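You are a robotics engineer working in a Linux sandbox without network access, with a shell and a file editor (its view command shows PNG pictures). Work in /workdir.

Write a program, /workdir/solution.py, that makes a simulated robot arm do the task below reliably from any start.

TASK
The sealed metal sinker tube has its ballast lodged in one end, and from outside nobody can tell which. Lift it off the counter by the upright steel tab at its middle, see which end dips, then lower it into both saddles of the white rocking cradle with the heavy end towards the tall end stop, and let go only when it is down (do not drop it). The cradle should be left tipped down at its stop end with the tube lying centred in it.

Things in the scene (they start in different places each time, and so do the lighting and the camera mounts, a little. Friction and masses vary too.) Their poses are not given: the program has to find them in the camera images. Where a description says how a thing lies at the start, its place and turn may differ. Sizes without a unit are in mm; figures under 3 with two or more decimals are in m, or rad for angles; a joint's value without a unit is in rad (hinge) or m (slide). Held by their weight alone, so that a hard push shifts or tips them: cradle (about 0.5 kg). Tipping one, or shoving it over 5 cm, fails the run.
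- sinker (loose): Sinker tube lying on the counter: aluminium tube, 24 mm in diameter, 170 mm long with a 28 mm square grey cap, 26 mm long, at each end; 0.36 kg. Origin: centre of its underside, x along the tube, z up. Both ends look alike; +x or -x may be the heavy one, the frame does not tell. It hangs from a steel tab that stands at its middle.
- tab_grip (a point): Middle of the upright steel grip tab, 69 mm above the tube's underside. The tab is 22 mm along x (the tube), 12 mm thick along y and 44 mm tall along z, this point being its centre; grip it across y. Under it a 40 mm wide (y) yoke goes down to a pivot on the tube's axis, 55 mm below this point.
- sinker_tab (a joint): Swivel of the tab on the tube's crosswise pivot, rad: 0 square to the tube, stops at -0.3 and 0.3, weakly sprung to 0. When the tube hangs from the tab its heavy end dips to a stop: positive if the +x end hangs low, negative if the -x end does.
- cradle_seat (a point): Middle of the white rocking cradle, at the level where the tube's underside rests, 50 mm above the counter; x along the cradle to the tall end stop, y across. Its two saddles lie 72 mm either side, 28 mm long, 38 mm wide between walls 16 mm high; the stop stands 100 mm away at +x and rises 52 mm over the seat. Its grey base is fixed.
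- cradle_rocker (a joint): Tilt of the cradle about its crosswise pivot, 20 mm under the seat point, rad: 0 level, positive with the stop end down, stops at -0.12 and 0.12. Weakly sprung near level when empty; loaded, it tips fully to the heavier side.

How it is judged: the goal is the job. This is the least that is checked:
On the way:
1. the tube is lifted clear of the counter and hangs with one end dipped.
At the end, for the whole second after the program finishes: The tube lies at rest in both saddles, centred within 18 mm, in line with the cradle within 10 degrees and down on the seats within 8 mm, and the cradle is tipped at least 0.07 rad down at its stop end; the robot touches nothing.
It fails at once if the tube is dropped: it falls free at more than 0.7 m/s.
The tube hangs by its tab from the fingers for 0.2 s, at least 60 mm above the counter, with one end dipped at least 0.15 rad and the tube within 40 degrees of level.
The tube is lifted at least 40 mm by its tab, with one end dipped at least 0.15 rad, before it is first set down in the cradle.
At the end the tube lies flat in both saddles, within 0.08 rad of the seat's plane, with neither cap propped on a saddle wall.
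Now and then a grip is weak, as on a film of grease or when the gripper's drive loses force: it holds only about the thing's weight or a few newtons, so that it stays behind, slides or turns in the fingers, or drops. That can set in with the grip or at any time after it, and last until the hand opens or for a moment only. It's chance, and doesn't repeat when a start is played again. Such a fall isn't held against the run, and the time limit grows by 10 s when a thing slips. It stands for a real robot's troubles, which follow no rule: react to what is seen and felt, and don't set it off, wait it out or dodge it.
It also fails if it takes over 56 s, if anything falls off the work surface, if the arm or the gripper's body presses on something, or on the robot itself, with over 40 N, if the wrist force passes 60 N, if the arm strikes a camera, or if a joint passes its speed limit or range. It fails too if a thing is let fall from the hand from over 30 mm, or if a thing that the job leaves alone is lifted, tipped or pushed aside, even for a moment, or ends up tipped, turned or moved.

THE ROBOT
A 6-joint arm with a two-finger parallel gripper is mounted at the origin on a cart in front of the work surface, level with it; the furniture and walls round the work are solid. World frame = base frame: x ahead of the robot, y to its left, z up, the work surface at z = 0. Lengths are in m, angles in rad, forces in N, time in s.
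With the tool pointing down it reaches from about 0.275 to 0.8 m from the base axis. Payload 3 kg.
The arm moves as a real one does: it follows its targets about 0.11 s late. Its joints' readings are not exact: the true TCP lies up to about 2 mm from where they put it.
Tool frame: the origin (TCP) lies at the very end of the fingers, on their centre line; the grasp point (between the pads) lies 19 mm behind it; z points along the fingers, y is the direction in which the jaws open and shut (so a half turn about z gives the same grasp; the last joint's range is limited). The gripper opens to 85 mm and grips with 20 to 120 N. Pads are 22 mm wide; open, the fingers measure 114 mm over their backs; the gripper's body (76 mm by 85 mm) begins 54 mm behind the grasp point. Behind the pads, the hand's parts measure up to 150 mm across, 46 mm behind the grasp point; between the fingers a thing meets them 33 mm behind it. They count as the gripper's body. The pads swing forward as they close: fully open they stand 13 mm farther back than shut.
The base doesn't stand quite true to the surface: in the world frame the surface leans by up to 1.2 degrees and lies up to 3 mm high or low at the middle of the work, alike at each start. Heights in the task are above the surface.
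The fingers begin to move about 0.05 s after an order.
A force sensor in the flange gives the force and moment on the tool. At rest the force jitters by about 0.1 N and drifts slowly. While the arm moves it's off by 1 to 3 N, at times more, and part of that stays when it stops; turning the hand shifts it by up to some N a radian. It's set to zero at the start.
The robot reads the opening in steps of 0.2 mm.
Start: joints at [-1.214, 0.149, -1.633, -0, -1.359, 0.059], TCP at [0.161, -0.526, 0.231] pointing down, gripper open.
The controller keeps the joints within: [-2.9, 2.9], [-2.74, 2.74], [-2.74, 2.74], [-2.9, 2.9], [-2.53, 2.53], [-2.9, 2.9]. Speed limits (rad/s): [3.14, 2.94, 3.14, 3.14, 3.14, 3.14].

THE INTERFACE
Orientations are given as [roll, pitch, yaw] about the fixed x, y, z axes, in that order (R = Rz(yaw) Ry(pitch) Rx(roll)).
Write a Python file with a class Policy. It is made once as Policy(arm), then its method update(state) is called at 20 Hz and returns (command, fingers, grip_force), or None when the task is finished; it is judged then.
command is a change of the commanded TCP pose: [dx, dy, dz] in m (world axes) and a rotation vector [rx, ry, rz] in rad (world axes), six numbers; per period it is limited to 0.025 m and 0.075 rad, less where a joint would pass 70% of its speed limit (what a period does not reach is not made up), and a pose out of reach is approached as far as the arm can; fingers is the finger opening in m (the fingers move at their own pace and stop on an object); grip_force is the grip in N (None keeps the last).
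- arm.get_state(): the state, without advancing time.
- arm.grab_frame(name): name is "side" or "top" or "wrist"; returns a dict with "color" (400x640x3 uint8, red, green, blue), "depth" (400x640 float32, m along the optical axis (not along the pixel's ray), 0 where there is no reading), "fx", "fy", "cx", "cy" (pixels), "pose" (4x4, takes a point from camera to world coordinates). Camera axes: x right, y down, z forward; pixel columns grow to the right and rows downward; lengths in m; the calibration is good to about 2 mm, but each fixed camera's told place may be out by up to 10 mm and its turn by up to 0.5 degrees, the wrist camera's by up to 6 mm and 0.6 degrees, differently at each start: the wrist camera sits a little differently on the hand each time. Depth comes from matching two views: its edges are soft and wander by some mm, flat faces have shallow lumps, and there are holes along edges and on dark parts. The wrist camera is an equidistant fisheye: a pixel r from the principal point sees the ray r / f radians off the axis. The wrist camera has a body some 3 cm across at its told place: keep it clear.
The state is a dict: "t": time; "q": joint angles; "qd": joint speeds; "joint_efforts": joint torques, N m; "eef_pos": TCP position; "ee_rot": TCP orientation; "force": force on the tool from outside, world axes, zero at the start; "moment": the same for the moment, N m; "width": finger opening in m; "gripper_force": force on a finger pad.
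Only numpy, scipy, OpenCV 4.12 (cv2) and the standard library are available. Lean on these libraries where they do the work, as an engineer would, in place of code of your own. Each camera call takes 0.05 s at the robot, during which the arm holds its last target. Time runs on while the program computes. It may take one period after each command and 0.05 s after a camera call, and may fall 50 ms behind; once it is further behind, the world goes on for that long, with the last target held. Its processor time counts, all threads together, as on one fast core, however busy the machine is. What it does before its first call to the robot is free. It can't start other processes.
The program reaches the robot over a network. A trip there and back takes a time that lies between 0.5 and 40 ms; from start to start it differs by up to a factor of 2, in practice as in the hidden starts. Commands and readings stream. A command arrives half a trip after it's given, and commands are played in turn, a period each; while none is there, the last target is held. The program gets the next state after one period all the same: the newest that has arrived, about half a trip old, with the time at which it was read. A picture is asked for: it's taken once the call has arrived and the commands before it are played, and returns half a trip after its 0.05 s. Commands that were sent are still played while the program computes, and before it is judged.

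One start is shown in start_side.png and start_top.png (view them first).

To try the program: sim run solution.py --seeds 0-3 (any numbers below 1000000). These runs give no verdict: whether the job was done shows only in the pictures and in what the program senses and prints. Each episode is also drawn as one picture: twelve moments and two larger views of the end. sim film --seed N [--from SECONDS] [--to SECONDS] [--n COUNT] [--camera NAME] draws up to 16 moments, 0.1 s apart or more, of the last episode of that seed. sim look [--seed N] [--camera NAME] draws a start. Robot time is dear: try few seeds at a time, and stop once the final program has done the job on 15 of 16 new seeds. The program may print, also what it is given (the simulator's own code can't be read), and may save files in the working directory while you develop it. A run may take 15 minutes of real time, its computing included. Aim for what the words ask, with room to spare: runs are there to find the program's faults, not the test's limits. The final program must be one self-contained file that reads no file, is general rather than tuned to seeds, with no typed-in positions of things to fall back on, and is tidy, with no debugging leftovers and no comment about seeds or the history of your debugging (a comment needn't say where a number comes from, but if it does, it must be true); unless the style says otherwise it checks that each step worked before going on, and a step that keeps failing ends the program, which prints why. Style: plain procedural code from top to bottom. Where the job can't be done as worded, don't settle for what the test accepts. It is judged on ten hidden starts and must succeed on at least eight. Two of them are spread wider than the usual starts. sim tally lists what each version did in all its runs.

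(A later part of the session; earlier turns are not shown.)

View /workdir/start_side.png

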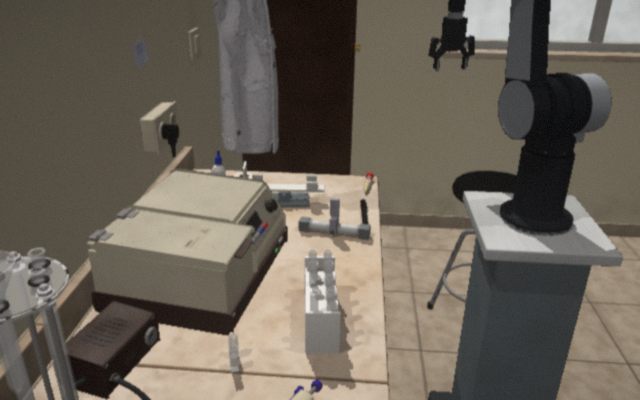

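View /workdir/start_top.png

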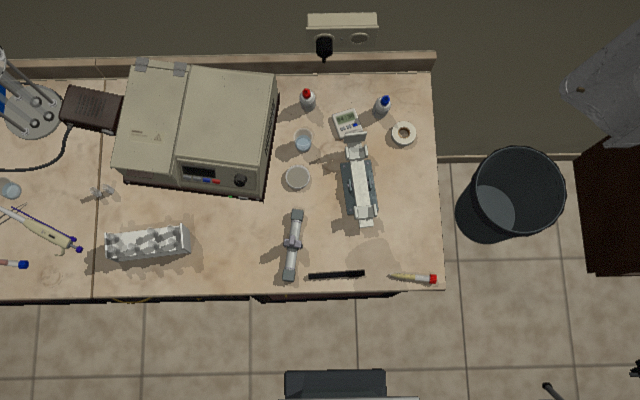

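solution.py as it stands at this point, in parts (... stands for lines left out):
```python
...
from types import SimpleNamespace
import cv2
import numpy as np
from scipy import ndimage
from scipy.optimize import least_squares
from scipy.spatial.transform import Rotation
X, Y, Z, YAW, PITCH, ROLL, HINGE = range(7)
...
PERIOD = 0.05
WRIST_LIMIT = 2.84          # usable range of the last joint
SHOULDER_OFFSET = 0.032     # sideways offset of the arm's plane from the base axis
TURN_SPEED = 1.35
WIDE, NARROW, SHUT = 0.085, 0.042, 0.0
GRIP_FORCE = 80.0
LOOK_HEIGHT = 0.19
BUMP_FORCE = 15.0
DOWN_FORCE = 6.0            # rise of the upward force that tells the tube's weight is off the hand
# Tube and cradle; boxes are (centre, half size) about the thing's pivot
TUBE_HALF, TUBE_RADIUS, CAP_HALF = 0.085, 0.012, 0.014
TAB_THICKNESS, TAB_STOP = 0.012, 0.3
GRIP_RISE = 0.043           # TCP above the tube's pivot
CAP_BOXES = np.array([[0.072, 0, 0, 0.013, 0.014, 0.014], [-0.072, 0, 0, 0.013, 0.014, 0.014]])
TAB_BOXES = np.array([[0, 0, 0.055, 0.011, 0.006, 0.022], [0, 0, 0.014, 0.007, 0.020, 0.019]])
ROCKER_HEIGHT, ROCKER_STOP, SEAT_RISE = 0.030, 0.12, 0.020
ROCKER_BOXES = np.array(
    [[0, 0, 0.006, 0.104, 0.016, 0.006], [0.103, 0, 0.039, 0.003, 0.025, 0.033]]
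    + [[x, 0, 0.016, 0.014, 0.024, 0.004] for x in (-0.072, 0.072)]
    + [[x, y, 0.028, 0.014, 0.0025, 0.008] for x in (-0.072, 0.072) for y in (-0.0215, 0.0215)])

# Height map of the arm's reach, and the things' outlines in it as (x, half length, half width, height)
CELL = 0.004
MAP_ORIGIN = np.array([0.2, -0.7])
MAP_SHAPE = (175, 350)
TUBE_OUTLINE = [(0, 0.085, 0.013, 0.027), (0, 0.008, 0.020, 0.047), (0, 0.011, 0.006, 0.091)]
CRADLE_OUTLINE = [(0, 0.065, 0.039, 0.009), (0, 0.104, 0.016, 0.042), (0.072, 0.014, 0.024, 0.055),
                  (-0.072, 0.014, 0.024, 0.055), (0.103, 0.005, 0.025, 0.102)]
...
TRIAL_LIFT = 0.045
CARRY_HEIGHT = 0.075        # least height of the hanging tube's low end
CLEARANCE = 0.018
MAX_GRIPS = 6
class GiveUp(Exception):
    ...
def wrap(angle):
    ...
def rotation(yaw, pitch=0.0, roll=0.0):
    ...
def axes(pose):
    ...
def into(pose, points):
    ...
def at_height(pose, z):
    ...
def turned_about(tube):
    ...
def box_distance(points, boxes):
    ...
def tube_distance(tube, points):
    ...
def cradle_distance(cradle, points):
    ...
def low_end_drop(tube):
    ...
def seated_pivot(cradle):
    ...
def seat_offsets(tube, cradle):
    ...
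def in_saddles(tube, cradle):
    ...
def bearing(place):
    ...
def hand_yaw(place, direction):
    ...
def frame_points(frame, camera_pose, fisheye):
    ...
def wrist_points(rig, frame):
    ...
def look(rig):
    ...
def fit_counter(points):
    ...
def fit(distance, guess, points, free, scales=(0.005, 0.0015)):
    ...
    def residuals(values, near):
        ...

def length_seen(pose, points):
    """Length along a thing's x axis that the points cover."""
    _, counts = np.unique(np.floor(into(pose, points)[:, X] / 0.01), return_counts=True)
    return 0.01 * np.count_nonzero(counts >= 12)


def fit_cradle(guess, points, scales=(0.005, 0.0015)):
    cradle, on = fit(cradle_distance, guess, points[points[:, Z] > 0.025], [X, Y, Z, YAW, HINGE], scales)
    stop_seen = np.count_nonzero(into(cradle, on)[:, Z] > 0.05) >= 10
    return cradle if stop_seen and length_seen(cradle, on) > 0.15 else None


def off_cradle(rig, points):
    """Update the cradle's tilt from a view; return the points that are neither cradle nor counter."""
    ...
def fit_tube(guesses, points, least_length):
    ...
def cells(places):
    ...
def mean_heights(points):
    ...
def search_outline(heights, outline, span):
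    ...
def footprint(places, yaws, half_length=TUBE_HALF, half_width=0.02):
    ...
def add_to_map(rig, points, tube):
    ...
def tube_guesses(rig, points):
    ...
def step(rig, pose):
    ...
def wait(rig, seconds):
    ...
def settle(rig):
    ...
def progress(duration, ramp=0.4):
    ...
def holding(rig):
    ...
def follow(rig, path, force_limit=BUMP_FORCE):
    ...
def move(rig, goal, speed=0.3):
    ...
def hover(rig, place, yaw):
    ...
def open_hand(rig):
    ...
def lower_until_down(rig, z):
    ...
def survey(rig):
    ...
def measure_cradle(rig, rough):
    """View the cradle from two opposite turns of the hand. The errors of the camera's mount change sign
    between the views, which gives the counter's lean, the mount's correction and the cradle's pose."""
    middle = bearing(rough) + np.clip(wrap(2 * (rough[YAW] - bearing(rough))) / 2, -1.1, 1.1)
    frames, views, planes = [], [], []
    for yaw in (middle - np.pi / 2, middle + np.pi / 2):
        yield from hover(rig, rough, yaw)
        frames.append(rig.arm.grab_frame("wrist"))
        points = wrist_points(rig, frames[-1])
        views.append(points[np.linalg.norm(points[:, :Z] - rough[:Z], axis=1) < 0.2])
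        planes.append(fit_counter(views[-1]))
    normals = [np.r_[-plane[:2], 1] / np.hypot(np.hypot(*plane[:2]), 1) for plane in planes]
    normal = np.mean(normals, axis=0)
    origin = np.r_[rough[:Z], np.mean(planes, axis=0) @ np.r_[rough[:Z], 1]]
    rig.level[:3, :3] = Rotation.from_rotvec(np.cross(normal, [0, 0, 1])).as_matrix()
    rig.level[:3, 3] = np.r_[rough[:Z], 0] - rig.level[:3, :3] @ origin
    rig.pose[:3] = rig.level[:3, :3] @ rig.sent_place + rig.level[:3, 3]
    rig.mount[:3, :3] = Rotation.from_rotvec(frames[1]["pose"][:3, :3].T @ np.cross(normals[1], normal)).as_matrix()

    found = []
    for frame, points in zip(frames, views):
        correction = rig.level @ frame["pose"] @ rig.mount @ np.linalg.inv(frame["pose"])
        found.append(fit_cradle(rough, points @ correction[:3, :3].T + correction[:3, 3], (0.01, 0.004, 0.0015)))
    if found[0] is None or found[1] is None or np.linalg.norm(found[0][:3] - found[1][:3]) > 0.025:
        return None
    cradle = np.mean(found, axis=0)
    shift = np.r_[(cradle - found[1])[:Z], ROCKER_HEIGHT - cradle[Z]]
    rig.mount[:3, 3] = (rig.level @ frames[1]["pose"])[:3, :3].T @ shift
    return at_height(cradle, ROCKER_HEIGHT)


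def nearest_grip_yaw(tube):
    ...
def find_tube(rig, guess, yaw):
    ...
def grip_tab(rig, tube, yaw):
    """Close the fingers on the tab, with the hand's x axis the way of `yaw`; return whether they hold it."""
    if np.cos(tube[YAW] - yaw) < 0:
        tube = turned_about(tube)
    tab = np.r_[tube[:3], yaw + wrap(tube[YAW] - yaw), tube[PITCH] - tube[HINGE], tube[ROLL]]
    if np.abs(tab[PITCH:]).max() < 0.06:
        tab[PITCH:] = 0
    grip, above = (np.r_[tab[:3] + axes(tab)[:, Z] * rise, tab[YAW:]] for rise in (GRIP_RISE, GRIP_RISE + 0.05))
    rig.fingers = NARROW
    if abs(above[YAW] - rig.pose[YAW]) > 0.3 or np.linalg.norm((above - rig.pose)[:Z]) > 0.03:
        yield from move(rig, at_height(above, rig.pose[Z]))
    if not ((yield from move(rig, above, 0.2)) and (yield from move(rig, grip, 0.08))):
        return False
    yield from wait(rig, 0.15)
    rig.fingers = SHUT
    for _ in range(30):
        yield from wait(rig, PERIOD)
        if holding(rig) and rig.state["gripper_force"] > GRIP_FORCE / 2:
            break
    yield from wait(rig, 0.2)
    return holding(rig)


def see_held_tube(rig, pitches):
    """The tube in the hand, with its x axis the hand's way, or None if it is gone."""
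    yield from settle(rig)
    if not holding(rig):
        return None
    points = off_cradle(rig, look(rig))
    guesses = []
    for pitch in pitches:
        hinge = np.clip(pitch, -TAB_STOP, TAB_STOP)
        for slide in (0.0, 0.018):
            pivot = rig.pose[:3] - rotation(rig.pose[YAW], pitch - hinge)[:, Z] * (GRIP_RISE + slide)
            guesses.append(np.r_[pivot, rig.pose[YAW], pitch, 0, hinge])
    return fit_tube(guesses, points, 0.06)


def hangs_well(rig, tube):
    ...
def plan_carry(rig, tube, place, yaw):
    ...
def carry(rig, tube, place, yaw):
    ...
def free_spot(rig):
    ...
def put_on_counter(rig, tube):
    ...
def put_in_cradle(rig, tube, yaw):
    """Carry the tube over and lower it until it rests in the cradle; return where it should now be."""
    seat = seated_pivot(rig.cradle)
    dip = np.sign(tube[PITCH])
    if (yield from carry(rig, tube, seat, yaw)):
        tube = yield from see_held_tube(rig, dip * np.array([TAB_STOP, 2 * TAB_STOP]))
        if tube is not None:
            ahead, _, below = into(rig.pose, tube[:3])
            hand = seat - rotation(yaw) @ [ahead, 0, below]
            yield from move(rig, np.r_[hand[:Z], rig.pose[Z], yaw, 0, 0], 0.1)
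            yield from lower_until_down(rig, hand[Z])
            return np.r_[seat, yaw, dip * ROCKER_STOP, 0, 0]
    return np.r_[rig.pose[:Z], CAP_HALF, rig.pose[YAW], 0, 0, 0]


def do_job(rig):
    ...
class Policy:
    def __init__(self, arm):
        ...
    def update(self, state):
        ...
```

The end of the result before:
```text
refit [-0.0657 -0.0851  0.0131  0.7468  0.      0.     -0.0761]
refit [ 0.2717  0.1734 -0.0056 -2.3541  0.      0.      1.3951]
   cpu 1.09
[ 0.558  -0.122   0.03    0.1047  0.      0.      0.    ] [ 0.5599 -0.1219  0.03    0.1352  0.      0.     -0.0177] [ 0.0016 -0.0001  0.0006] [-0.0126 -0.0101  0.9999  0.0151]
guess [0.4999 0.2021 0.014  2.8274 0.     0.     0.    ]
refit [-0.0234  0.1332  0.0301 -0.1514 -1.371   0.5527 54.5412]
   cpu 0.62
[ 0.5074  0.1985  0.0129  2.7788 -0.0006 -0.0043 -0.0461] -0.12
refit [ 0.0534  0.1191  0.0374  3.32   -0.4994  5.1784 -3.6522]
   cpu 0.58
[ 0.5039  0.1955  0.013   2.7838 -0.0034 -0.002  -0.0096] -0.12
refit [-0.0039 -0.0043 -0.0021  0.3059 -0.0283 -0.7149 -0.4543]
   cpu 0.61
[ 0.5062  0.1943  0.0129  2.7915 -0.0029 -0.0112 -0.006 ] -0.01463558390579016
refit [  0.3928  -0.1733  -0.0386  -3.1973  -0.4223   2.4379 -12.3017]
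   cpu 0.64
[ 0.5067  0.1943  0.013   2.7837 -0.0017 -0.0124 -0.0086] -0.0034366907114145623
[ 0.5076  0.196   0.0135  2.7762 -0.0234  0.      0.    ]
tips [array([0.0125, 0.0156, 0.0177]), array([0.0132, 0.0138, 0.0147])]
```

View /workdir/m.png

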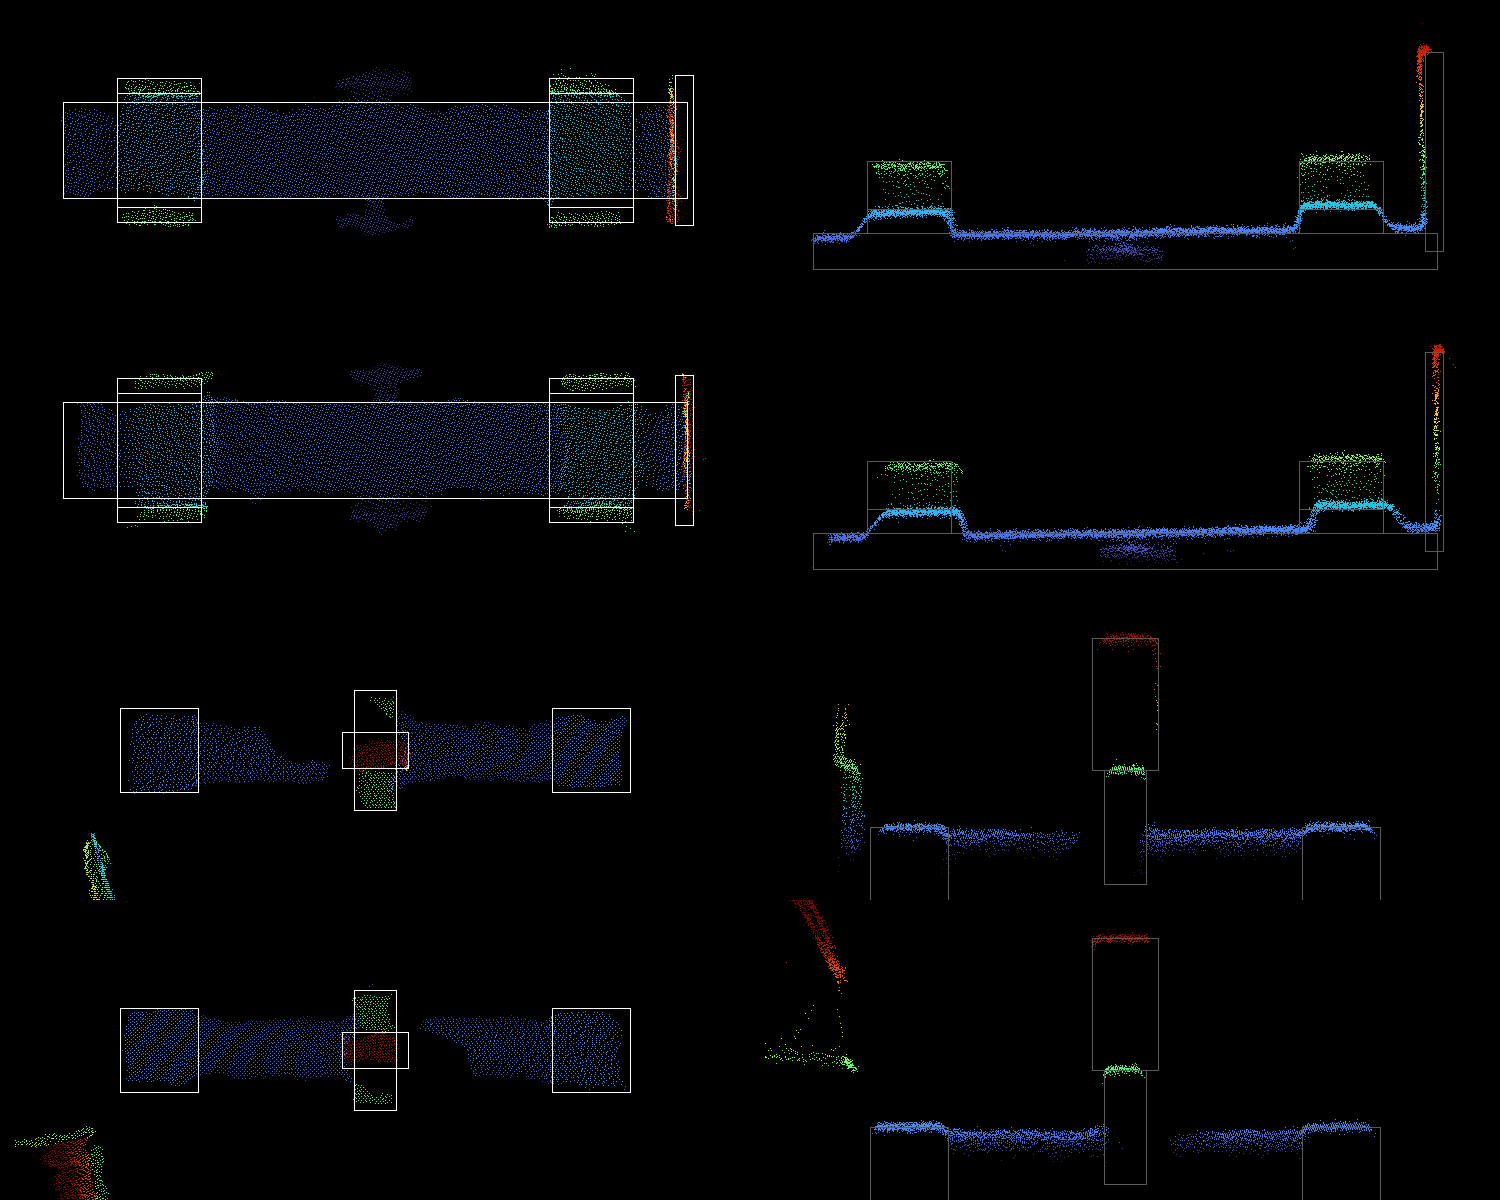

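```bash
cd /workdir; python3 - <<'E'
s=open('solution.py').read()
s=s.replace("""ROCKER_BOXES = np.array(
    [[0, 0, 0.006, 0.104, 0.016, 0.006], [0.103, 0, 0.039, 0.003, 0.025, 0.033]]
    + [[x, 0, 0.016, 0.014, 0.024, 0.004] for x in (-0.072, 0.072)]
    + [[x, y, 0.028, 0.014, 0.0025, 0.008] for x in (-0.072, 0.072) for y in (-0.0215, 0.0215)])""",
"""ROCKER_BOXES = np.array(    # beam, stop (made thick, so that only its inner face can match), seats, walls
    [[0, 0, 0.002, 0.104, 0.016, 0.010], [0.115, 0, 0.032, 0.015, 0.025, 0.040]]
    + [[x, 0, 0.012, 0.014, 0.025, 0.008] for x in (-0.072, 0.072)]
    + [[x, y, 0.028, 0.014, 0.003, 0.008] for x in (-0.072, 0.072) for y in (-0.022, 0.022)])""")
s=s.replace("""def fit_cradle(guess, points, scales=(0.005, 0.0015)):
    cradle, on = fit(cradle_distance, guess, points[points[:, Z] > 0.025], [X, Y, Z, YAW, HINGE], scales)
""","""def fit_cradle(guess, points):
    \"\"\"The empty cradle's pose, or None. Its thin walls can match on the wrong face, hence the restarts.\"\"\"
    points, free = points[points[:, Z] > 0.025], [X, Y, Z, YAW, HINGE]
    rough, _ = fit(cradle_distance, guess, points, free, (0.01, 0.004))
    sideways = np.r_[axes(rough)[:, Y], np.zeros(4)]
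    fits = [fit(cradle_distance, rough + shift * sideways, points, free, (0.0015,)) for shift in (-0.003, 0, 0.003)]
    cradle, on = max(fits, key=lambda found: len(found[1]))
""")
s=s.replace(", (0.01, 0.004, 0.0015)))","))").replace("max() < 0.06:","max() < 0.1:")
open('solution.py','w').write(s)
E
OMP_NUM_THREADS=1 OPENBLAS_NUM_THREADS=1 python3 off.py | grep -v -e tips
cat > dbg_tail.py <<'E'

import pickle, inspect
np.set_printoptions(precision=4,suppress=True,linewidth=200)
_R={}
def _short(v):
    if isinstance(v,tuple): return tuple(_short(x) for x in v)
    if isinstance(v,np.ndarray) and v.size>12: return 'arr%s'%(v.shape,)
    return v
def _wrap(name):
    f=globals()[name]
    def rep(r):
        rig=_R['rig']; st=rig.state
        print('%5.2f %s ->'%(st['t'],name),_short(r),'| hand',rig.pose[:4],'w %.4f g %.0f'%(st['width'],st['gripper_force']),'F',st['force'].round(1))
        if name in('find_tube',) and np.linalg.norm(r[0][:2]-rig.cradle[:2])<.1: print('      seat offs mm',(seat_offsets(r[0],rig.cradle)*1000).round(1).tolist(),'tilt %.3f'%rig.cradle[6])
        if name=='see_held_tube' and r is not None: print('      in hand',(into(rig.pose,r[:3])*1000).round(1),'dyaw %.3f'%wrap(r[3]-rig.pose[3]),'M',st['moment']@axes(rig.pose))
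    if inspect.isgeneratorfunction(f):
        def g(*a,**k):
            r=yield from f(*a,**k); rep(r); return r
    else:
        def g(*a,**k):
            r=f(*a,**k); rep(r); return r
    globals()[name]=g
for _n in 'measure_cradle find_tube grip_tab see_held_tube carry lower_until_down free_spot open_hand right_tube'.split():
    if _n in globals(): _wrap(_n)
_P=Policy
class Policy(_P):
    def __init__(s,arm):
        s.frames=[];s.log=[]
        def grab(n):
            f=arm.grab_frame(n); s.frames.append((n,f,s.rig.pose.copy(),s.rig.state['t'])); return f
        _P.__init__(s,SimpleNamespace(grab_frame=grab,get_state=arm.get_state)); _R['rig']=s.rig
    def update(s,st):
        r=_P.update(s,st); s.log.append((st,s.rig.pose.copy(),s.rig.fingers))
        if r is None:
            fn='logs/%d.pkl'%(s.frames[0][1]['pose'][0,3]*1e6); print('log',fn)
            pickle.dump(dict(frames=s.frames,log=s.log,rig={k:v for k,v in vars(s.rig).items() if k!='arm'}),open(fn,'wb'))
        return r
E
mkdir -p logs; cat solution.py dbg_tail.py > dbg.py; sim run dbg.py --seeds 2-4
```

```text
   cpu 0.73
[ 0.562 -0.102  0.03   5.969  0.     0.     0.   ] [ 0.5489 -0.1046  0.03    6.0073  0.      0.     -0.0171] [-0.0002 -0.0046 -0.001 ] [-0.0128 -0.0101  0.9999  0.0088]
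guess [0.5329 0.1594 0.014  1.6755 0.     0.     0.    ]
   cpu 0.2
[ 0.5348  0.157   0.0133  1.6782  0.0023 -0.0257  0.0028] -0.021305684879758202
   cpu 0.2
[ 0.5345  0.1566  0.0131  1.6731  0.0011 -0.0108 -0.017 ] -0.02110675203073149
   cpu 0.15
[0.5345 0.1571 0.0132 1.6789 0.001  0.0097 0.0039] -0.017936909359542355
   cpu 0.15
[0.5347 0.1568 0.0129 1.6806 0.0021 0.016  0.0044] -0.06393922131838504
[0.5339 0.1581 0.0135 1.6686 0.0361 0.     0.    ]
   cpu 0.61
[ 0.558  -0.122   0.03    0.1047  0.      0.      0.    ] [ 0.5621 -0.1218  0.03    0.1346  0.      0.     -0.0169] [-0.0006  0.0006  0.0009] [-0.0126 -0.0101  0.9999  0.0151]
guess [0.5021 0.2022 0.014  2.8274 0.     0.     0.    ]
   cpu 0.19
[ 0.5064  0.1967  0.0129  2.7776 -0.0005 -0.0005 -0.0052] -0.23008817116857566
   cpu 0.16
[ 0.5058  0.1971  0.0129  2.7858 -0.0039  0.0161 -0.0126] -0.12
   cpu 0.23
[ 0.5064  0.1966  0.0128  2.7921 -0.0021 -0.0138 -0.0047] -0.01970458800369899
   cpu 0.2
[ 0.5071  0.1964  0.0129  2.7831 -0.0021 -0.0132 -0.0171] -0.004616555658312753
[ 0.5077  0.1985  0.0132  2.7705 -0.0276  0.      0.    ]
   cpu 0.65
[ 0.63   -0.13    0.03    0.3142  0.      0.      0.    ] [ 0.6207 -0.1175  0.03    0.2796  0.      0.     -0.0161] [-0.001   0.0002  0.0004] [-0.0133 -0.0111  0.9999  0.0064]
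guess [0.4647 0.2505 0.014  0.8378 0.     0.     0.    ]
   cpu 0.16
[ 0.4697  0.2413  0.0126  0.8263  0.0057  0.0104 -0.0351] -0.12
   cpu 0.17
[ 0.4703  0.2413  0.0126  0.8259  0.0028 -0.0022 -0.0043] -0.12
   cpu 0.24
[ 0.4698  0.2414  0.0126  0.8334  0.0046 -0.0056  0.0107] -0.004064765648552826
   cpu 0.14
[ 0.4699  0.2411  0.0124  0.8267  0.0053 -0.0211  0.0089] 0.02145593371758393
[0.4713 0.2413 0.0135 0.8133 0.0444 0.     0.    ]
seed 2: ran (21.72 s, 1.56 s of it while the program computed)
  peaks (forces smoothed over 0.04 s; joint_speed as a share of its limit): {'wrist_N': 9.95, 'joint_speed': 0.42}
  printed:
     5.99 measure_cradle -> [ 0.5488 -0.1041  0.03    6.0066  0.      0.     -0.0162] | hand [ 0.5645 -0.1     0.1926  1.2566] w 0.0850 g 0 F [-2.3  1.3  0.6]
     7.70 find_tube -> (array([ 0.5345,  0.1574,  0.0131,  1.6726, -0.0014, -0.0283, -0.0051]), 'arr(137843, 3)') | hand [0.5328 0.1599 0.19   1.6755] w 0.0850 g 0 F [-2.   0.6 -0.7]
    10.29 grip_tab -> True | hand [0.5345 0.1574 0.0561 1.6726] w 0.0108 g 80 F [-2.1  0.9  9.4]
    11.49 see_held_tube -> [ 0.5343  0.1563  0.0576  1.662   0.3163 -0.0149  0.2949] | hand [0.5345 0.1574 0.1011 1.6726] w 0.0108 g 78 F [-2.5  0.5 -3.8]
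          in hand [ -1.1   0.3 -43.5] dyaw -0.011 M [-0.0102  0.1076  0.0026]
    14.93 carry -> True | hand [ 0.5527 -0.1053  0.1802 -0.2766] w 0.0108 g 78 F [-0.7  0.7 -3.7]
    15.22 see_held_tube -> [ 0.5518 -0.1055  0.1374 -0.2816  0.3116 -0.0143  0.292 ] | hand [ 0.5527 -0.1053  0.1802 -0.2766] w 0.0108 g 78 F [-0.3  1.  -3.5]
          in hand [ -0.8  -0.5 -42.8] dyaw -0.005 M [-0.0246  0.0908 -0.0089]
    18.54 lower_until_down -> None | hand [ 0.5534 -0.1055  0.1065 -0.2766] w 0.0108 g 80 F [-2.   2.6 10.5]
    18.84 open_hand -> None | hand [ 0.5534 -0.1055  0.1065 -0.2766] w 0.0404 g 0 F [0.5 1.5 1. ]
    20.24 find_tube -> (array([ 0.5538, -0.1063,  0.0633, -0.2774,  0.1196, -0.0081,  0.0451]), 'arr(133058, 3)') | hand [ 0.5527 -0.1053  0.19   -0.2766] w 0.0850 g 0 F [-0.4  1.  -1.3]
          seat offs mm [[1.3, -0.8, -0.1], [1.4, -0.7, -0.4]] tilt 0.122
    The tube lies in the cradle with its heavy end at the stop.
    log logs/289218.pkl
seed 3: ran (33.42 s, 1.94 s of it while the program computed)
  peaks (forces smoothed over 0.04 s; joint_speed as a share of its limit): {'wrist_N': 13.16, 'joint_speed': 0.55}
  printed:
     5.93 measure_cradle -> [ 0.6206 -0.1174  0.03    0.2787  0.      0.     -0.0152] | hand [ 0.6326 -0.1279  0.1894  1.885 ] w 0.0850 g 0 F [-1.2 -1.8 -1.3]
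     8.02 find_tube -> (array([ 0.4703,  0.2411,  0.0127,  0.8259,  0.0068,  0.0113, -0.0524]), 'arr(113905, 3)') | hand [0.4646 0.2506 0.19   0.8378] w 0.0850 g 0 F [-1.7 -1.2 -0.6]
    10.60 grip_tab -> True | hand [0.4703 0.2411 0.0557 0.8259] w 0.0108 g 80 F [-4.5  0.1 11.2]
    11.30 see_held_tube -> [ 0.469   0.2388  0.0152  0.828   0.0416 -0.0108  0.0145] | hand [0.4703 0.2411 0.0591 0.8259] w 0.0108 g 78 F [-2.3 -1.5 -4.1]
          in hand [ -2.5  -0.6 -43.9] dyaw 0.002 M [0.0224 0.1273 0.0057]
    11.30 free_spot -> (array([0.4703, 0.2411]), np.float64(1.0258612168369408)) | hand [0.4703 0.2411 0.0591 0.8259] w 0.0108 g 78 F [-2.3 -1.5 -4.1]
    13.52 carry -> True | hand [0.4703 0.2411 0.1417 1.0259] w 0.0108 g 78 F [-1.6 -0.8 -4.4]
    16.67 lower_until_down -> None | hand [0.4703 0.2411 0.0555 1.0259] w 0.0108 g 81 F [-4.1 -1.9 12.9]
    16.97 open_hand -> None | hand [0.4703 0.2411 0.0555 1.0259] w 0.0415 g 0 F [-2.5 -1.1 -0.5]
    18.52 find_tube -> (array([0.4705, 0.241 , 0.0127, 1.0362, 0.0046, 0.0186, 0.0218]), 'arr(113608, 3)') | hand [0.4703 0.2411 0.19   1.0259] w 0.0850 g 0 F [-1.  -2.4 -1.1]
    21.11 grip_tab -> True | hand [0.4705 0.241  0.0557 1.0362] w 0.0108 g 80 F [-1.3 -1.7 10.4]
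    22.36 see_held_tube -> [ 0.4707  0.2409  0.0568  1.0252  0.3122 -0.0035  0.3283] | hand [0.4705 0.241  0.0991 1.0362] w 0.0108 g 78 F [-2.2 -1.3 -4.7]
          in hand [ -0.   -0.2 -42.3] dyaw -0.011 M [0.0281 0.1402 0.0037]
    26.64 carry -> True | hand [ 0.6245 -0.1163  0.1825  0.2787] w 0.0108 g 78 F [-1.2 -0.3 -4.6]
    26.89 see_held_tube -> [ 0.6242 -0.117   0.1388  0.2728  0.3126 -0.011   0.3194] | hand [ 0.6245 -0.1163  0.1825  0.2787] w 0.0108 g 78 F [-1.4 -0.6 -4.5]
          in hand [ -0.5  -0.6 -43.7] dyaw -0.006 M [ 0.0161  0.1319 -0.0053]
    30.32 lower_until_down -> None | hand [ 0.625  -0.1161  0.1066  0.2787] w 0.0108 g 79 F [-2.8 -0.2  6.6]
    30.62 open_hand -> None | hand [ 0.625  -0.1161  0.1066  0.2787] w 0.0415 g 0 F [-1.6 -0.6 -0.6]
    31.97 find_tube -> (array([ 0.6255, -0.1161,  0.0635,  0.2787,  0.1226,  0.0151,  0.0077]), 'arr(127585, 3)') | hand [ 0.6245 -0.1163  0.19    0.2787] w 0.0850 g 0 F [-1.2 -0.3 -1.4]
          seat offs mm [[0.9, -0.1, -0.1], [0.9, -0.1, -0.2]] tilt 0.123
    The tube lies in the cradle with its heavy end at the stop.
    log logs/304074.pkl
seed 4: ran (36.21 s, 2.11 s of it while the program computed)
  peaks (forces smoothed over 0.04 s; joint_speed as a share of its limit): {'wrist_N': 13.39, 'joint_speed': 0.55}
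  printed:
     5.88 measure_cradle -> [ 0.5622 -0.1218  0.03    0.1348  0.      0.     -0.0166] | hand [ 0.5606 -0.1199  0.1993  1.6755] w 0.0850 g 0 F [ 4.6  3.  -0.1]
     8.53 find_tube -> (array([ 0.5062,  0.1968,  0.0129,  2.7946, -0.0024, -0.012 , -0.0125]), 'arr(153159, 3)') | hand [ 0.5022  0.2022  0.19   -0.3142] w 0.0850 g 0 F [ 2.9 -0.7 -0.3]
    11.23 grip_tab -> True | hand [ 0.5062  0.1968  0.0559 -0.347 ] w 0.0112 g 81 F [ 2.1 -0.6  7.6]
    12.43 see_held_tube -> [ 0.5053  0.1969  0.0577 -0.3503 -0.3003  0.002  -0.2736] | hand [ 0.5062  0.1968  0.1009 -0.347 ] w 0.0112 g 79 F [ 2.9 -0.4 -3.7]
          in hand [ -0.9  -0.3 -43.2] dyaw -0.003 M [ 0.0052 -0.164   0.0196]
    12.43 free_spot -> (array([0.5062, 0.1968]), np.float64(-0.34702085045823194)) | hand [ 0.5062  0.1968  0.1009 -0.347 ] w 0.0112 g 79 F [ 2.9 -0.4 -3.7]
    14.27 carry -> True | hand [ 0.5062  0.1968  0.1567 -0.347 ] w 0.0112 g 79 F [ 3.1 -0.  -3.9]
    17.47 lower_until_down -> None | hand [ 0.5062  0.1968  0.0555 -0.347 ] w 0.0112 g 81 F [ 0.2 -1.  13.9]
    17.77 open_hand -> None | hand [ 0.5062  0.1968  0.0555 -0.347 ] w 0.0405 g 0 F [ 2.8 -0.3  0.3]
    21.67 find_tube -> (array([ 0.5055,  0.1974,  0.0129, -0.3412,  0.0041, -0.0019,  0.0022]), 'arr(126728, 3)') | hand [0.5062 0.1968 0.19   2.7946] w 0.0850 g 0 F [2.6 5.1 0.5]
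    24.33 grip_tab -> True | hand [0.5055 0.1974 0.0559 2.8004] w 0.0112 g 81 F [2.6 2.3 9.3]
    25.53 see_held_tube -> [ 0.5057  0.1964  0.0582  2.7915  0.3095 -0.0039  0.3064] | hand [0.5055 0.1974 0.1009 2.8004] w 0.0112 g 79 F [ 2.8  3.7 -4.3]
          in hand [ -0.5   0.8 -42.7] dyaw -0.009 M [-0.1184  0.116   0.0311]
    29.62 carry -> True | hand [ 0.5662 -0.1212  0.1726  0.1348] w 0.0112 g 79 F [ 3.7  0.3 -3.8]
    29.93 see_held_tube -> [ 0.5658 -0.1213  0.1307  0.1249  0.3085 -0.0087  0.3264] | hand [ 0.5662 -0.1212  0.1726  0.1348] w 0.0112 g 79 F [ 3.8 -1.2 -3.6]
          in hand [ -0.4  -0.  -41.8] dyaw -0.010 M [-0.0526  0.0036  0.0411]
    33.08 lower_until_down -> None | hand [ 0.5666 -0.1211  0.1063  0.1348] w 0.0112 g 81 F [2.  0.5 9.3]
    33.38 open_hand -> None | hand [ 0.5666 -0.1211  0.1063  0.1348] w 0.0405 g 0 F [ 3.4 -0.2  0.5]
    34.73 find_tube -> (array([ 0.5672, -0.1206,  0.0636,  0.1318,  0.1213,  0.0112,  0.0288]), 'arr(121137, 3)') | hand [ 0.5662 -0.1212  0.19    0.1348] w 0.0850 g 0 F [ 3.4 -0.6 -0.2]
          seat offs mm [[1.0, 0.3, 0.0], [1.0, 0.7, -0.2]] tilt 0.123
    The tube lies in the cradle with its heavy end at the stop.
    log logs/302916.pkl
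seed 2 drawn, picture: /workdir/pics/film_8_2.png
seed 3 drawn, picture: /workdir/pics/film_8_3.png
seed 4 drawn, picture: /workdir/pics/film_8_4.png
3 run
```

View /workdir/pics/film_8_4.png

```bash
cd /workdir; cat > tr.py <<'E'
import pickle,sys,numpy as np
np.set_printoptions(precision=4,suppress=True,linewidth=200)
d=pickle.load(open('logs/%s.pkl'%sys.argv[1],'rb'))
for st,p,f in d['log']:
    if float(sys.argv[2])<=st['t']<=float(sys.argv[3]): print('%.2f'%st['t'],p[:4],'z %.4f'%st['eef_pos'][2],f,'w %.4f g %.0f'%(st['width'],st['gripper_force']),st['force'].round(1),st['moment'].round(2))
E
python3 tr.py 304074 9.6 11.0; python3 tr.py 289218 16.8 18.9
python3 -c "
import pickle,cv2,numpy as np
r=[]
for n in ('304074','302916'):
    g=pickle.load(open('logs/%s.pkl'%n,'rb'))['rig'];H=g['heights'].copy()
    im=cv2.applyColorMap((np.clip(H/.1,0,1)**.5*255).astype('u1'),cv2.COLORMAP_TURBO);im[~g['counter']]//=3
    r.append(cv2.resize(im[::-1,::-1][:150,30:270],None,fx=4,fy=4,interpolation=0))
cv2.imwrite('m.png',np.vstack(r))"
```

View /workdir/m.png

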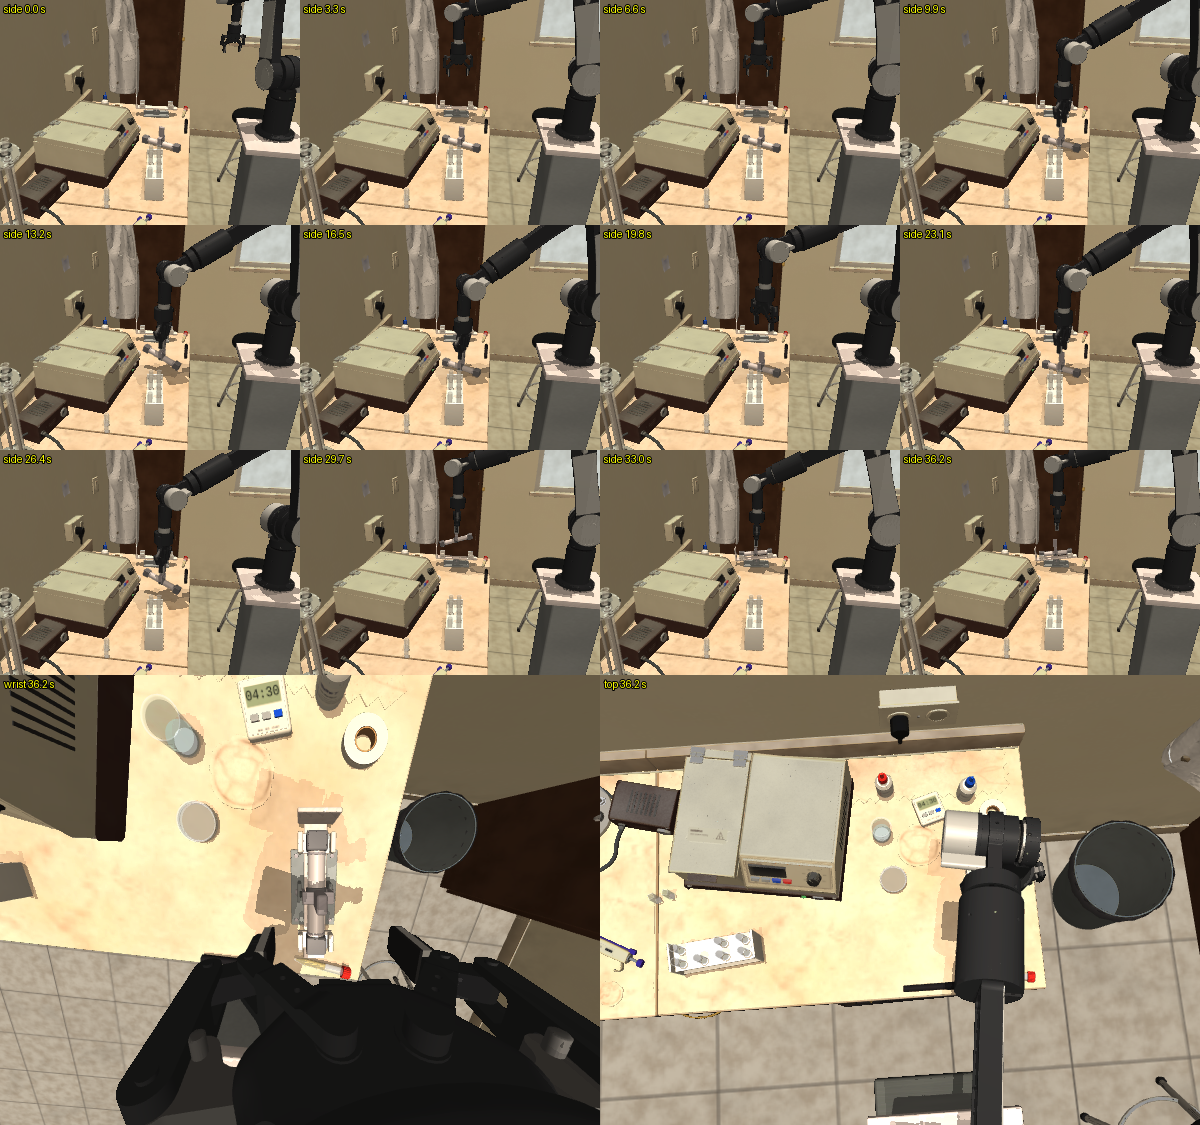

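```text
9.60 [0.4703 0.2411 0.0654 0.8259] z 0.0817 0.042 w 0.0420 g 0 [-2.2 -1.  -0.1] [-0.02  0.03  0.01]
9.65 [0.4703 0.2411 0.062  0.8259] z 0.0778 0.042 w 0.0420 g 0 [-1.9 -1.2 -1. ] [-0.02  0.04  0.01]
9.70 [0.4703 0.2411 0.0592 0.8259] z 0.0740 0.042 w 0.0420 g 0 [-2.3 -1.4  0. ] [-0.02  0.03  0.01]
9.75 [0.4703 0.2411 0.0573 0.8259] z 0.0703 0.042 w 0.0420 g 0 [-1.3 -1.1 -0.4] [-0.03  0.04  0.01]
9.80 [0.4703 0.2411 0.0562 0.8259] z 0.0668 0.042 w 0.0420 g 0 [-1.9 -0.8 -0.4] [-0.02  0.05 -0.  ]
9.85 [0.4703 0.2411 0.0558 0.8259] z 0.0637 0.042 w 0.0420 g 0 [-2. -1. -1.] [-0.03  0.04  0.01]
9.90 [0.4703 0.2411 0.0557 0.8259] z 0.0613 0.042 w 0.0420 g 0 [-2.  -1.3 -0.4] [-0.04  0.04 -0.01]
9.95 [0.4703 0.2411 0.0557 0.8259] z 0.0597 0.042 w 0.0420 g 0 [-1.5 -0.9  0.2] [-0.02  0.04  0.01]
10.00 [0.4703 0.2411 0.0557 0.8259] z 0.0589 0.042 w 0.0420 g 0 [-1.8 -0.8 -0.5] [-0.02  0.04 -0.  ]
10.05 [0.4703 0.2411 0.0557 0.8259] z 0.0586 0.042 w 0.0420 g 0 [-1.9 -0.5 -0.5] [-0.01  0.04  0.01]
10.10 [0.4703 0.2411 0.0557 0.8259] z 0.0586 0.0 w 0.0420 g 0 [-1.4 -0.3 -0.5] [-0.02  0.04 -0.  ]
10.15 [0.4703 0.2411 0.0557 0.8259] z 0.0586 0.0 w 0.0420 g 0 [-1.7 -0.6 -0.4] [-0.02  0.04  0.01]
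10.20 [0.4703 0.2411 0.0557 0.8259] z 0.0586 0.0 w 0.0396 g 0 [-1.9 -0.8 -0.3] [-0.    0.04  0.01]
10.25 [0.4703 0.2411 0.0557 0.8259] z 0.0586 0.0 w 0.0324 g 0 [-2.  -0.7 -0.7] [-0.03  0.04 -0.  ]
10.30 [0.4703 0.2411 0.0557 0.8259] z 0.0586 0.0 w 0.0249 g 0 [-1.8 -0.8 -0.4] [-0.01  0.02  0.  ]
10.35 [0.4703 0.2411 0.0557 0.8259] z 0.0586 0.0 w 0.0175 g 0 [-1.9 -0.8 -0.4] [-0.02  0.04  0.  ]
10.40 [0.4703 0.2411 0.0557 0.8259] z 0.0588 0.0 w 0.0108 g 78 [-4.3  0.1 11.5] [0.07 0.54 0.01]
10.45 [0.4703 0.2411 0.0557 0.8259] z 0.0587 0.0 w 0.0108 g 80 [-4.5 -0.2 12.1] [0.02 0.39 0.02]
10.50 [0.4703 0.2411 0.0557 0.8259] z 0.0588 0.0 w 0.0108 g 80 [-4.6 -0.1 11.5] [0.1  0.45 0.02]
10.55 [0.4703 0.2411 0.0557 0.8259] z 0.0588 0.0 w 0.0108 g 80 [-4.6 -0.1 11. ] [0.08 0.45 0.02]
10.60 [0.4703 0.2411 0.0558 0.8259] z 0.0588 0.0 w 0.0108 g 80 [-4.5  0.1 11.2] [0.07 0.45 0.01]
10.65 [0.4703 0.2411 0.0562 0.8259] z 0.0588 0.0 w 0.0108 g 80 [-4.7  0.  11. ] [0.07 0.45 0.01]
10.70 [0.4703 0.2411 0.0573 0.8259] z 0.0588 0.0 w 0.0108 g 80 [-4.5 -0.2 11.3] [0.07 0.45 0.01]
10.75 [0.4703 0.2411 0.0591 0.8259] z 0.0588 0.0 w 0.0108 g 80 [-4.5 -0.2 11. ] [0.07 0.45 0.02]
10.80 [0.4703 0.2411 0.0618 0.8259] z 0.0588 0.0 w 0.0108 g 80 [-4.6  0.  11.2] [0.07 0.44 0.01]
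10.85 [0.4703 0.2411 0.0651 0.8259] z 0.0588 0.0 w 0.0108 g 80 [-4.3 -0.2 11. ] [0.08 0.45 0.02]
10.90 [0.4703 0.2411 0.0688 0.8259] z 0.0588 0.0 w 0.0108 g 80 [-4.4 -0.3 10.8] [0.08 0.43 0.  ]
10.95 [0.4703 0.2411 0.0591 0.8259] z 0.0590 0.0 w 0.0108 g 78 [-2.8 -0.5 -4.3] [-0.08  0.11 -0.  ]
11.00 [0.4703 0.2411 0.0591 0.8259] z 0.0602 0.0 w 0.0108 g 78 [-1.4 -1.3 -3.9] [-0.03  0.04  0.  ]
16.84 [ 0.5534 -0.1055  0.1286 -0.2766] z 0.1301 0.0 w 0.0108 g 78 [-0.4  0.7 -4.2] [ 0.02  0.14 -0.01]
16.89 [ 0.5534 -0.1055  0.1271 -0.2766] z 0.1294 0.0 w 0.0108 g 78 [-0.4  0.3 -3.3] [ 0.01  0.11 -0.01]
16.94 [ 0.5534 -0.1055  0.1256 -0.2766] z 0.1289 0.0 w 0.0108 g 78 [-0.3  0.5 -2.6] [ 0.   0.1 -0. ]
16.99 [ 0.5534 -0.1055  0.1241 -0.2766] z 0.1280 0.0 w 0.0108 g 78 [ 0.4  0.5 -3.7] [0.02 0.09 0.  ]
17.04 [ 0.5534 -0.1055  0.1226 -0.2766] z 0.1268 0.0 w 0.0108 g 78 [-0.1  0.4 -3.5] [ 0.    0.03 -0.  ]
17.09 [ 0.5534 -0.1055  0.1211 -0.2766] z 0.1252 0.0 w 0.0108 g 78 [ 0.   1.1 -3. ] [-0.01  0.05 -0.01]
17.14 [ 0.5534 -0.1055  0.1196 -0.2766] z 0.1235 0.0 w 0.0108 g 78 [-0.4  1.2 -3.5] [ 0.02  0.02 -0.02]
17.19 [ 0.5534 -0.1055  0.1181 -0.2766] z 0.1218 0.0 w 0.0108 g 78 [-0.   0.8 -3.3] [-0.01  0.02 -0.  ]
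17.24 [ 0.5534 -0.1055  0.1166 -0.2766] z 0.1202 0.0 w 0.0108 g 78 [ 0.3  0.7 -2.9] [-0.03  0.    0.  ]
17.29 [ 0.5534 -0.1055  0.1154 -0.2766] z 0.1187 0.0 w 0.0108 g 78 [-0.1  1.  -2.5] [ 0.    0.08 -0.01]
17.34 [ 0.5534 -0.1055  0.1143 -0.2766] z 0.1172 0.0 w 0.0108 g 78 [-0.5  1.6 -1.8] [-0.    0.06 -0.01]
17.39 [ 0.5534 -0.1055  0.1133 -0.2766] z 0.1157 0.0 w 0.0108 g 78 [-0.   0.9 -2.4] [0.   0.06 0.01]
17.44 [ 0.5534 -0.1055  0.1124 -0.2766] z 0.1143 0.0 w 0.0108 g 78 [-0.2  0.6 -3.6] [0.01 0.06 0.  ]
17.49 [ 0.5534 -0.1055  0.1117 -0.2766] z 0.1130 0.0 w 0.0108 g 78 [ 0.3  0.3 -2.9] [0.   0.06 0.01]
17.54 [ 0.5534 -0.1055  0.111  -0.2766] z 0.1119 0.0 w 0.0108 g 78 [-0.   1.2 -2.4] [-0.    0.07 -0.  ]
17.59 [ 0.5534 -0.1055  0.1105 -0.2766] z 0.1109 0.0 w 0.0108 g 78 [ 0.5  0.6 -2.4] [0.   0.06 0.01]
17.64 [ 0.5534 -0.1055  0.11   -0.2766] z 0.1101 0.0 w 0.0108 g 78 [-0.2  0.6 -2.4] [0.   0.06 0.  ]
17.69 [ 0.5534 -0.1055  0.1095 -0.2766] z 0.1093 0.0 w 0.0108 g 78 [ 0.1  0.6 -2. ] [-0.01  0.07  0.01]
17.74 [ 0.5534 -0.1055  0.1091 -0.2766] z 0.1087 0.0 w 0.0108 g 78 [ 0.   0.7 -2.2] [-0.02  0.06 -0.01]
17.79 [ 0.5534 -0.1055  0.1087 -0.2766] z 0.1081 0.0 w 0.0108 g 78 [-0.8  0.8 -2. ] [-0.01  0.05 -0.02]
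17.84 [ 0.5534 -0.1055  0.1083 -0.2766] z 0.1077 0.0 w 0.0108 g 78 [-0.3  0.9 -1.9] [-0.03  0.05 -0.01]
17.89 [ 0.5534 -0.1055  0.1079 -0.2766] z 0.1072 0.0 w 0.0108 g 78 [-0.5  1.1 -2.5] [-0.02  0.05 -0.01]
17.94 [ 0.5534 -0.1055  0.1075 -0.2766] z 0.1068 0.0 w 0.0108 g 78 [-0.4  0.6 -2.4] [-0.04  0.07 -0.02]
17.99 [ 0.5534 -0.1055  0.1071 -0.2766] z 0.1064 0.0 w 0.0108 g 78 [-0.3  0.8 -2. ] [-0.02  0.06  0.  ]
18.04 [ 0.5534 -0.1055  0.1067 -0.2766] z 0.1060 0.0 w 0.0108 g 78 [-0.2  0.3 -2. ] [-0.01  0.07  0.01]
18.09 [ 0.5534 -0.1055  0.1063 -0.2766] z 0.1056 0.0 w 0.0108 g 78 [ 0.1  0.8 -1.8] [-0.02  0.06  0.01]
18.14 [ 0.5534 -0.1055  0.1059 -0.2766] z 0.1052 0.0 w 0.0108 g 78 [ 0.   1.1 -1.7] [-0.03  0.06  0.  ]
18.19 [ 0.5534 -0.1055  0.1055 -0.2766] z 0.1048 0.0 w 0.0108 g 78 [ 0.5  1.2 -1.4] [-0.02  0.07  0.  ]
18.24 [ 0.5534 -0.1055  0.1065 -0.2766] z 0.1045 0.0 w 0.0108 g 79 [-0.4  2.5  6.3] [0.11 0.29 0.01]
18.29 [ 0.5534 -0.1055  0.1065 -0.2766] z 0.1045 0.0 w 0.0108 g 80 [-1.3  2.5  9.8] [0.18 0.4  0.  ]
18.34 [ 0.5534 -0.1055  0.1065 -0.2766] z 0.1045 0.0 w 0.0108 g 80 [-1.6  2.8 10.1] [0.2  0.52 0.01]
18.39 [ 0.5534 -0.1055  0.1065 -0.2766] z 0.1045 0.0 w 0.0108 g 80 [-1.9  3.  10.2] [0.21 0.52 0.01]
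18.44 [ 0.5534 -0.1055  0.1065 -0.2766] z 0.1045 0.0 w 0.0108 g 80 [-1.7  2.6 10.6] [0.2  0.52 0.  ]
18.49 [ 0.5534 -0.1055  0.1065 -0.2766] z 0.1045 0.0 w 0.0108 g 80 [-2.   2.6 10.4] [0.2  0.51 0.01]
18.54 [ 0.5534 -0.1055  0.1065 -0.2766] z 0.1045 0.042 w 0.0108 g 80 [-2.   2.6 10.5] [ 0.2   0.51 -0.  ]
18.59 [ 0.5534 -0.1055  0.1065 -0.2766] z 0.1045 0.042 w 0.0108 g 80 [-1.8  2.7 10.4] [0.2  0.52 0.01]
18.64 [ 0.5534 -0.1055  0.1065 -0.2766] z 0.1045 0.042 w 0.0115 g 44 [-1.   2.7  4.8] [ 0.11  0.38 -0.02]
18.69 [ 0.5534 -0.1055  0.1065 -0.2766] z 0.1044 0.042 w 0.0180 g 0 [1.  1.  2.1] [-0.03  0.    0.  ]
18.74 [ 0.5534 -0.1055  0.1065 -0.2766] z 0.1044 0.042 w 0.0255 g 0 [0.6 1.7 1.5] [-0.01  0.01  0.  ]
18.79 [ 0.5534 -0.1055  0.1065 -0.2766] z 0.1044 0.042 w 0.0329 g 0 [0.4 1.5 1.3] [-0.02  0.01 -0.01]
18.84 [ 0.5534 -0.1055  0.1068 -0.2766] z 0.1044 0.042 w 0.0404 g 0 [0.5 1.5 1. ] [-0.02  0.01 -0.01]
18.89 [ 0.5534 -0.1055  0.1082 -0.2766] z 0.1044 0.042 w 0.0420 g 0 [0.2 1.6 1.1] [-0.02  0.02 -0.02]
```

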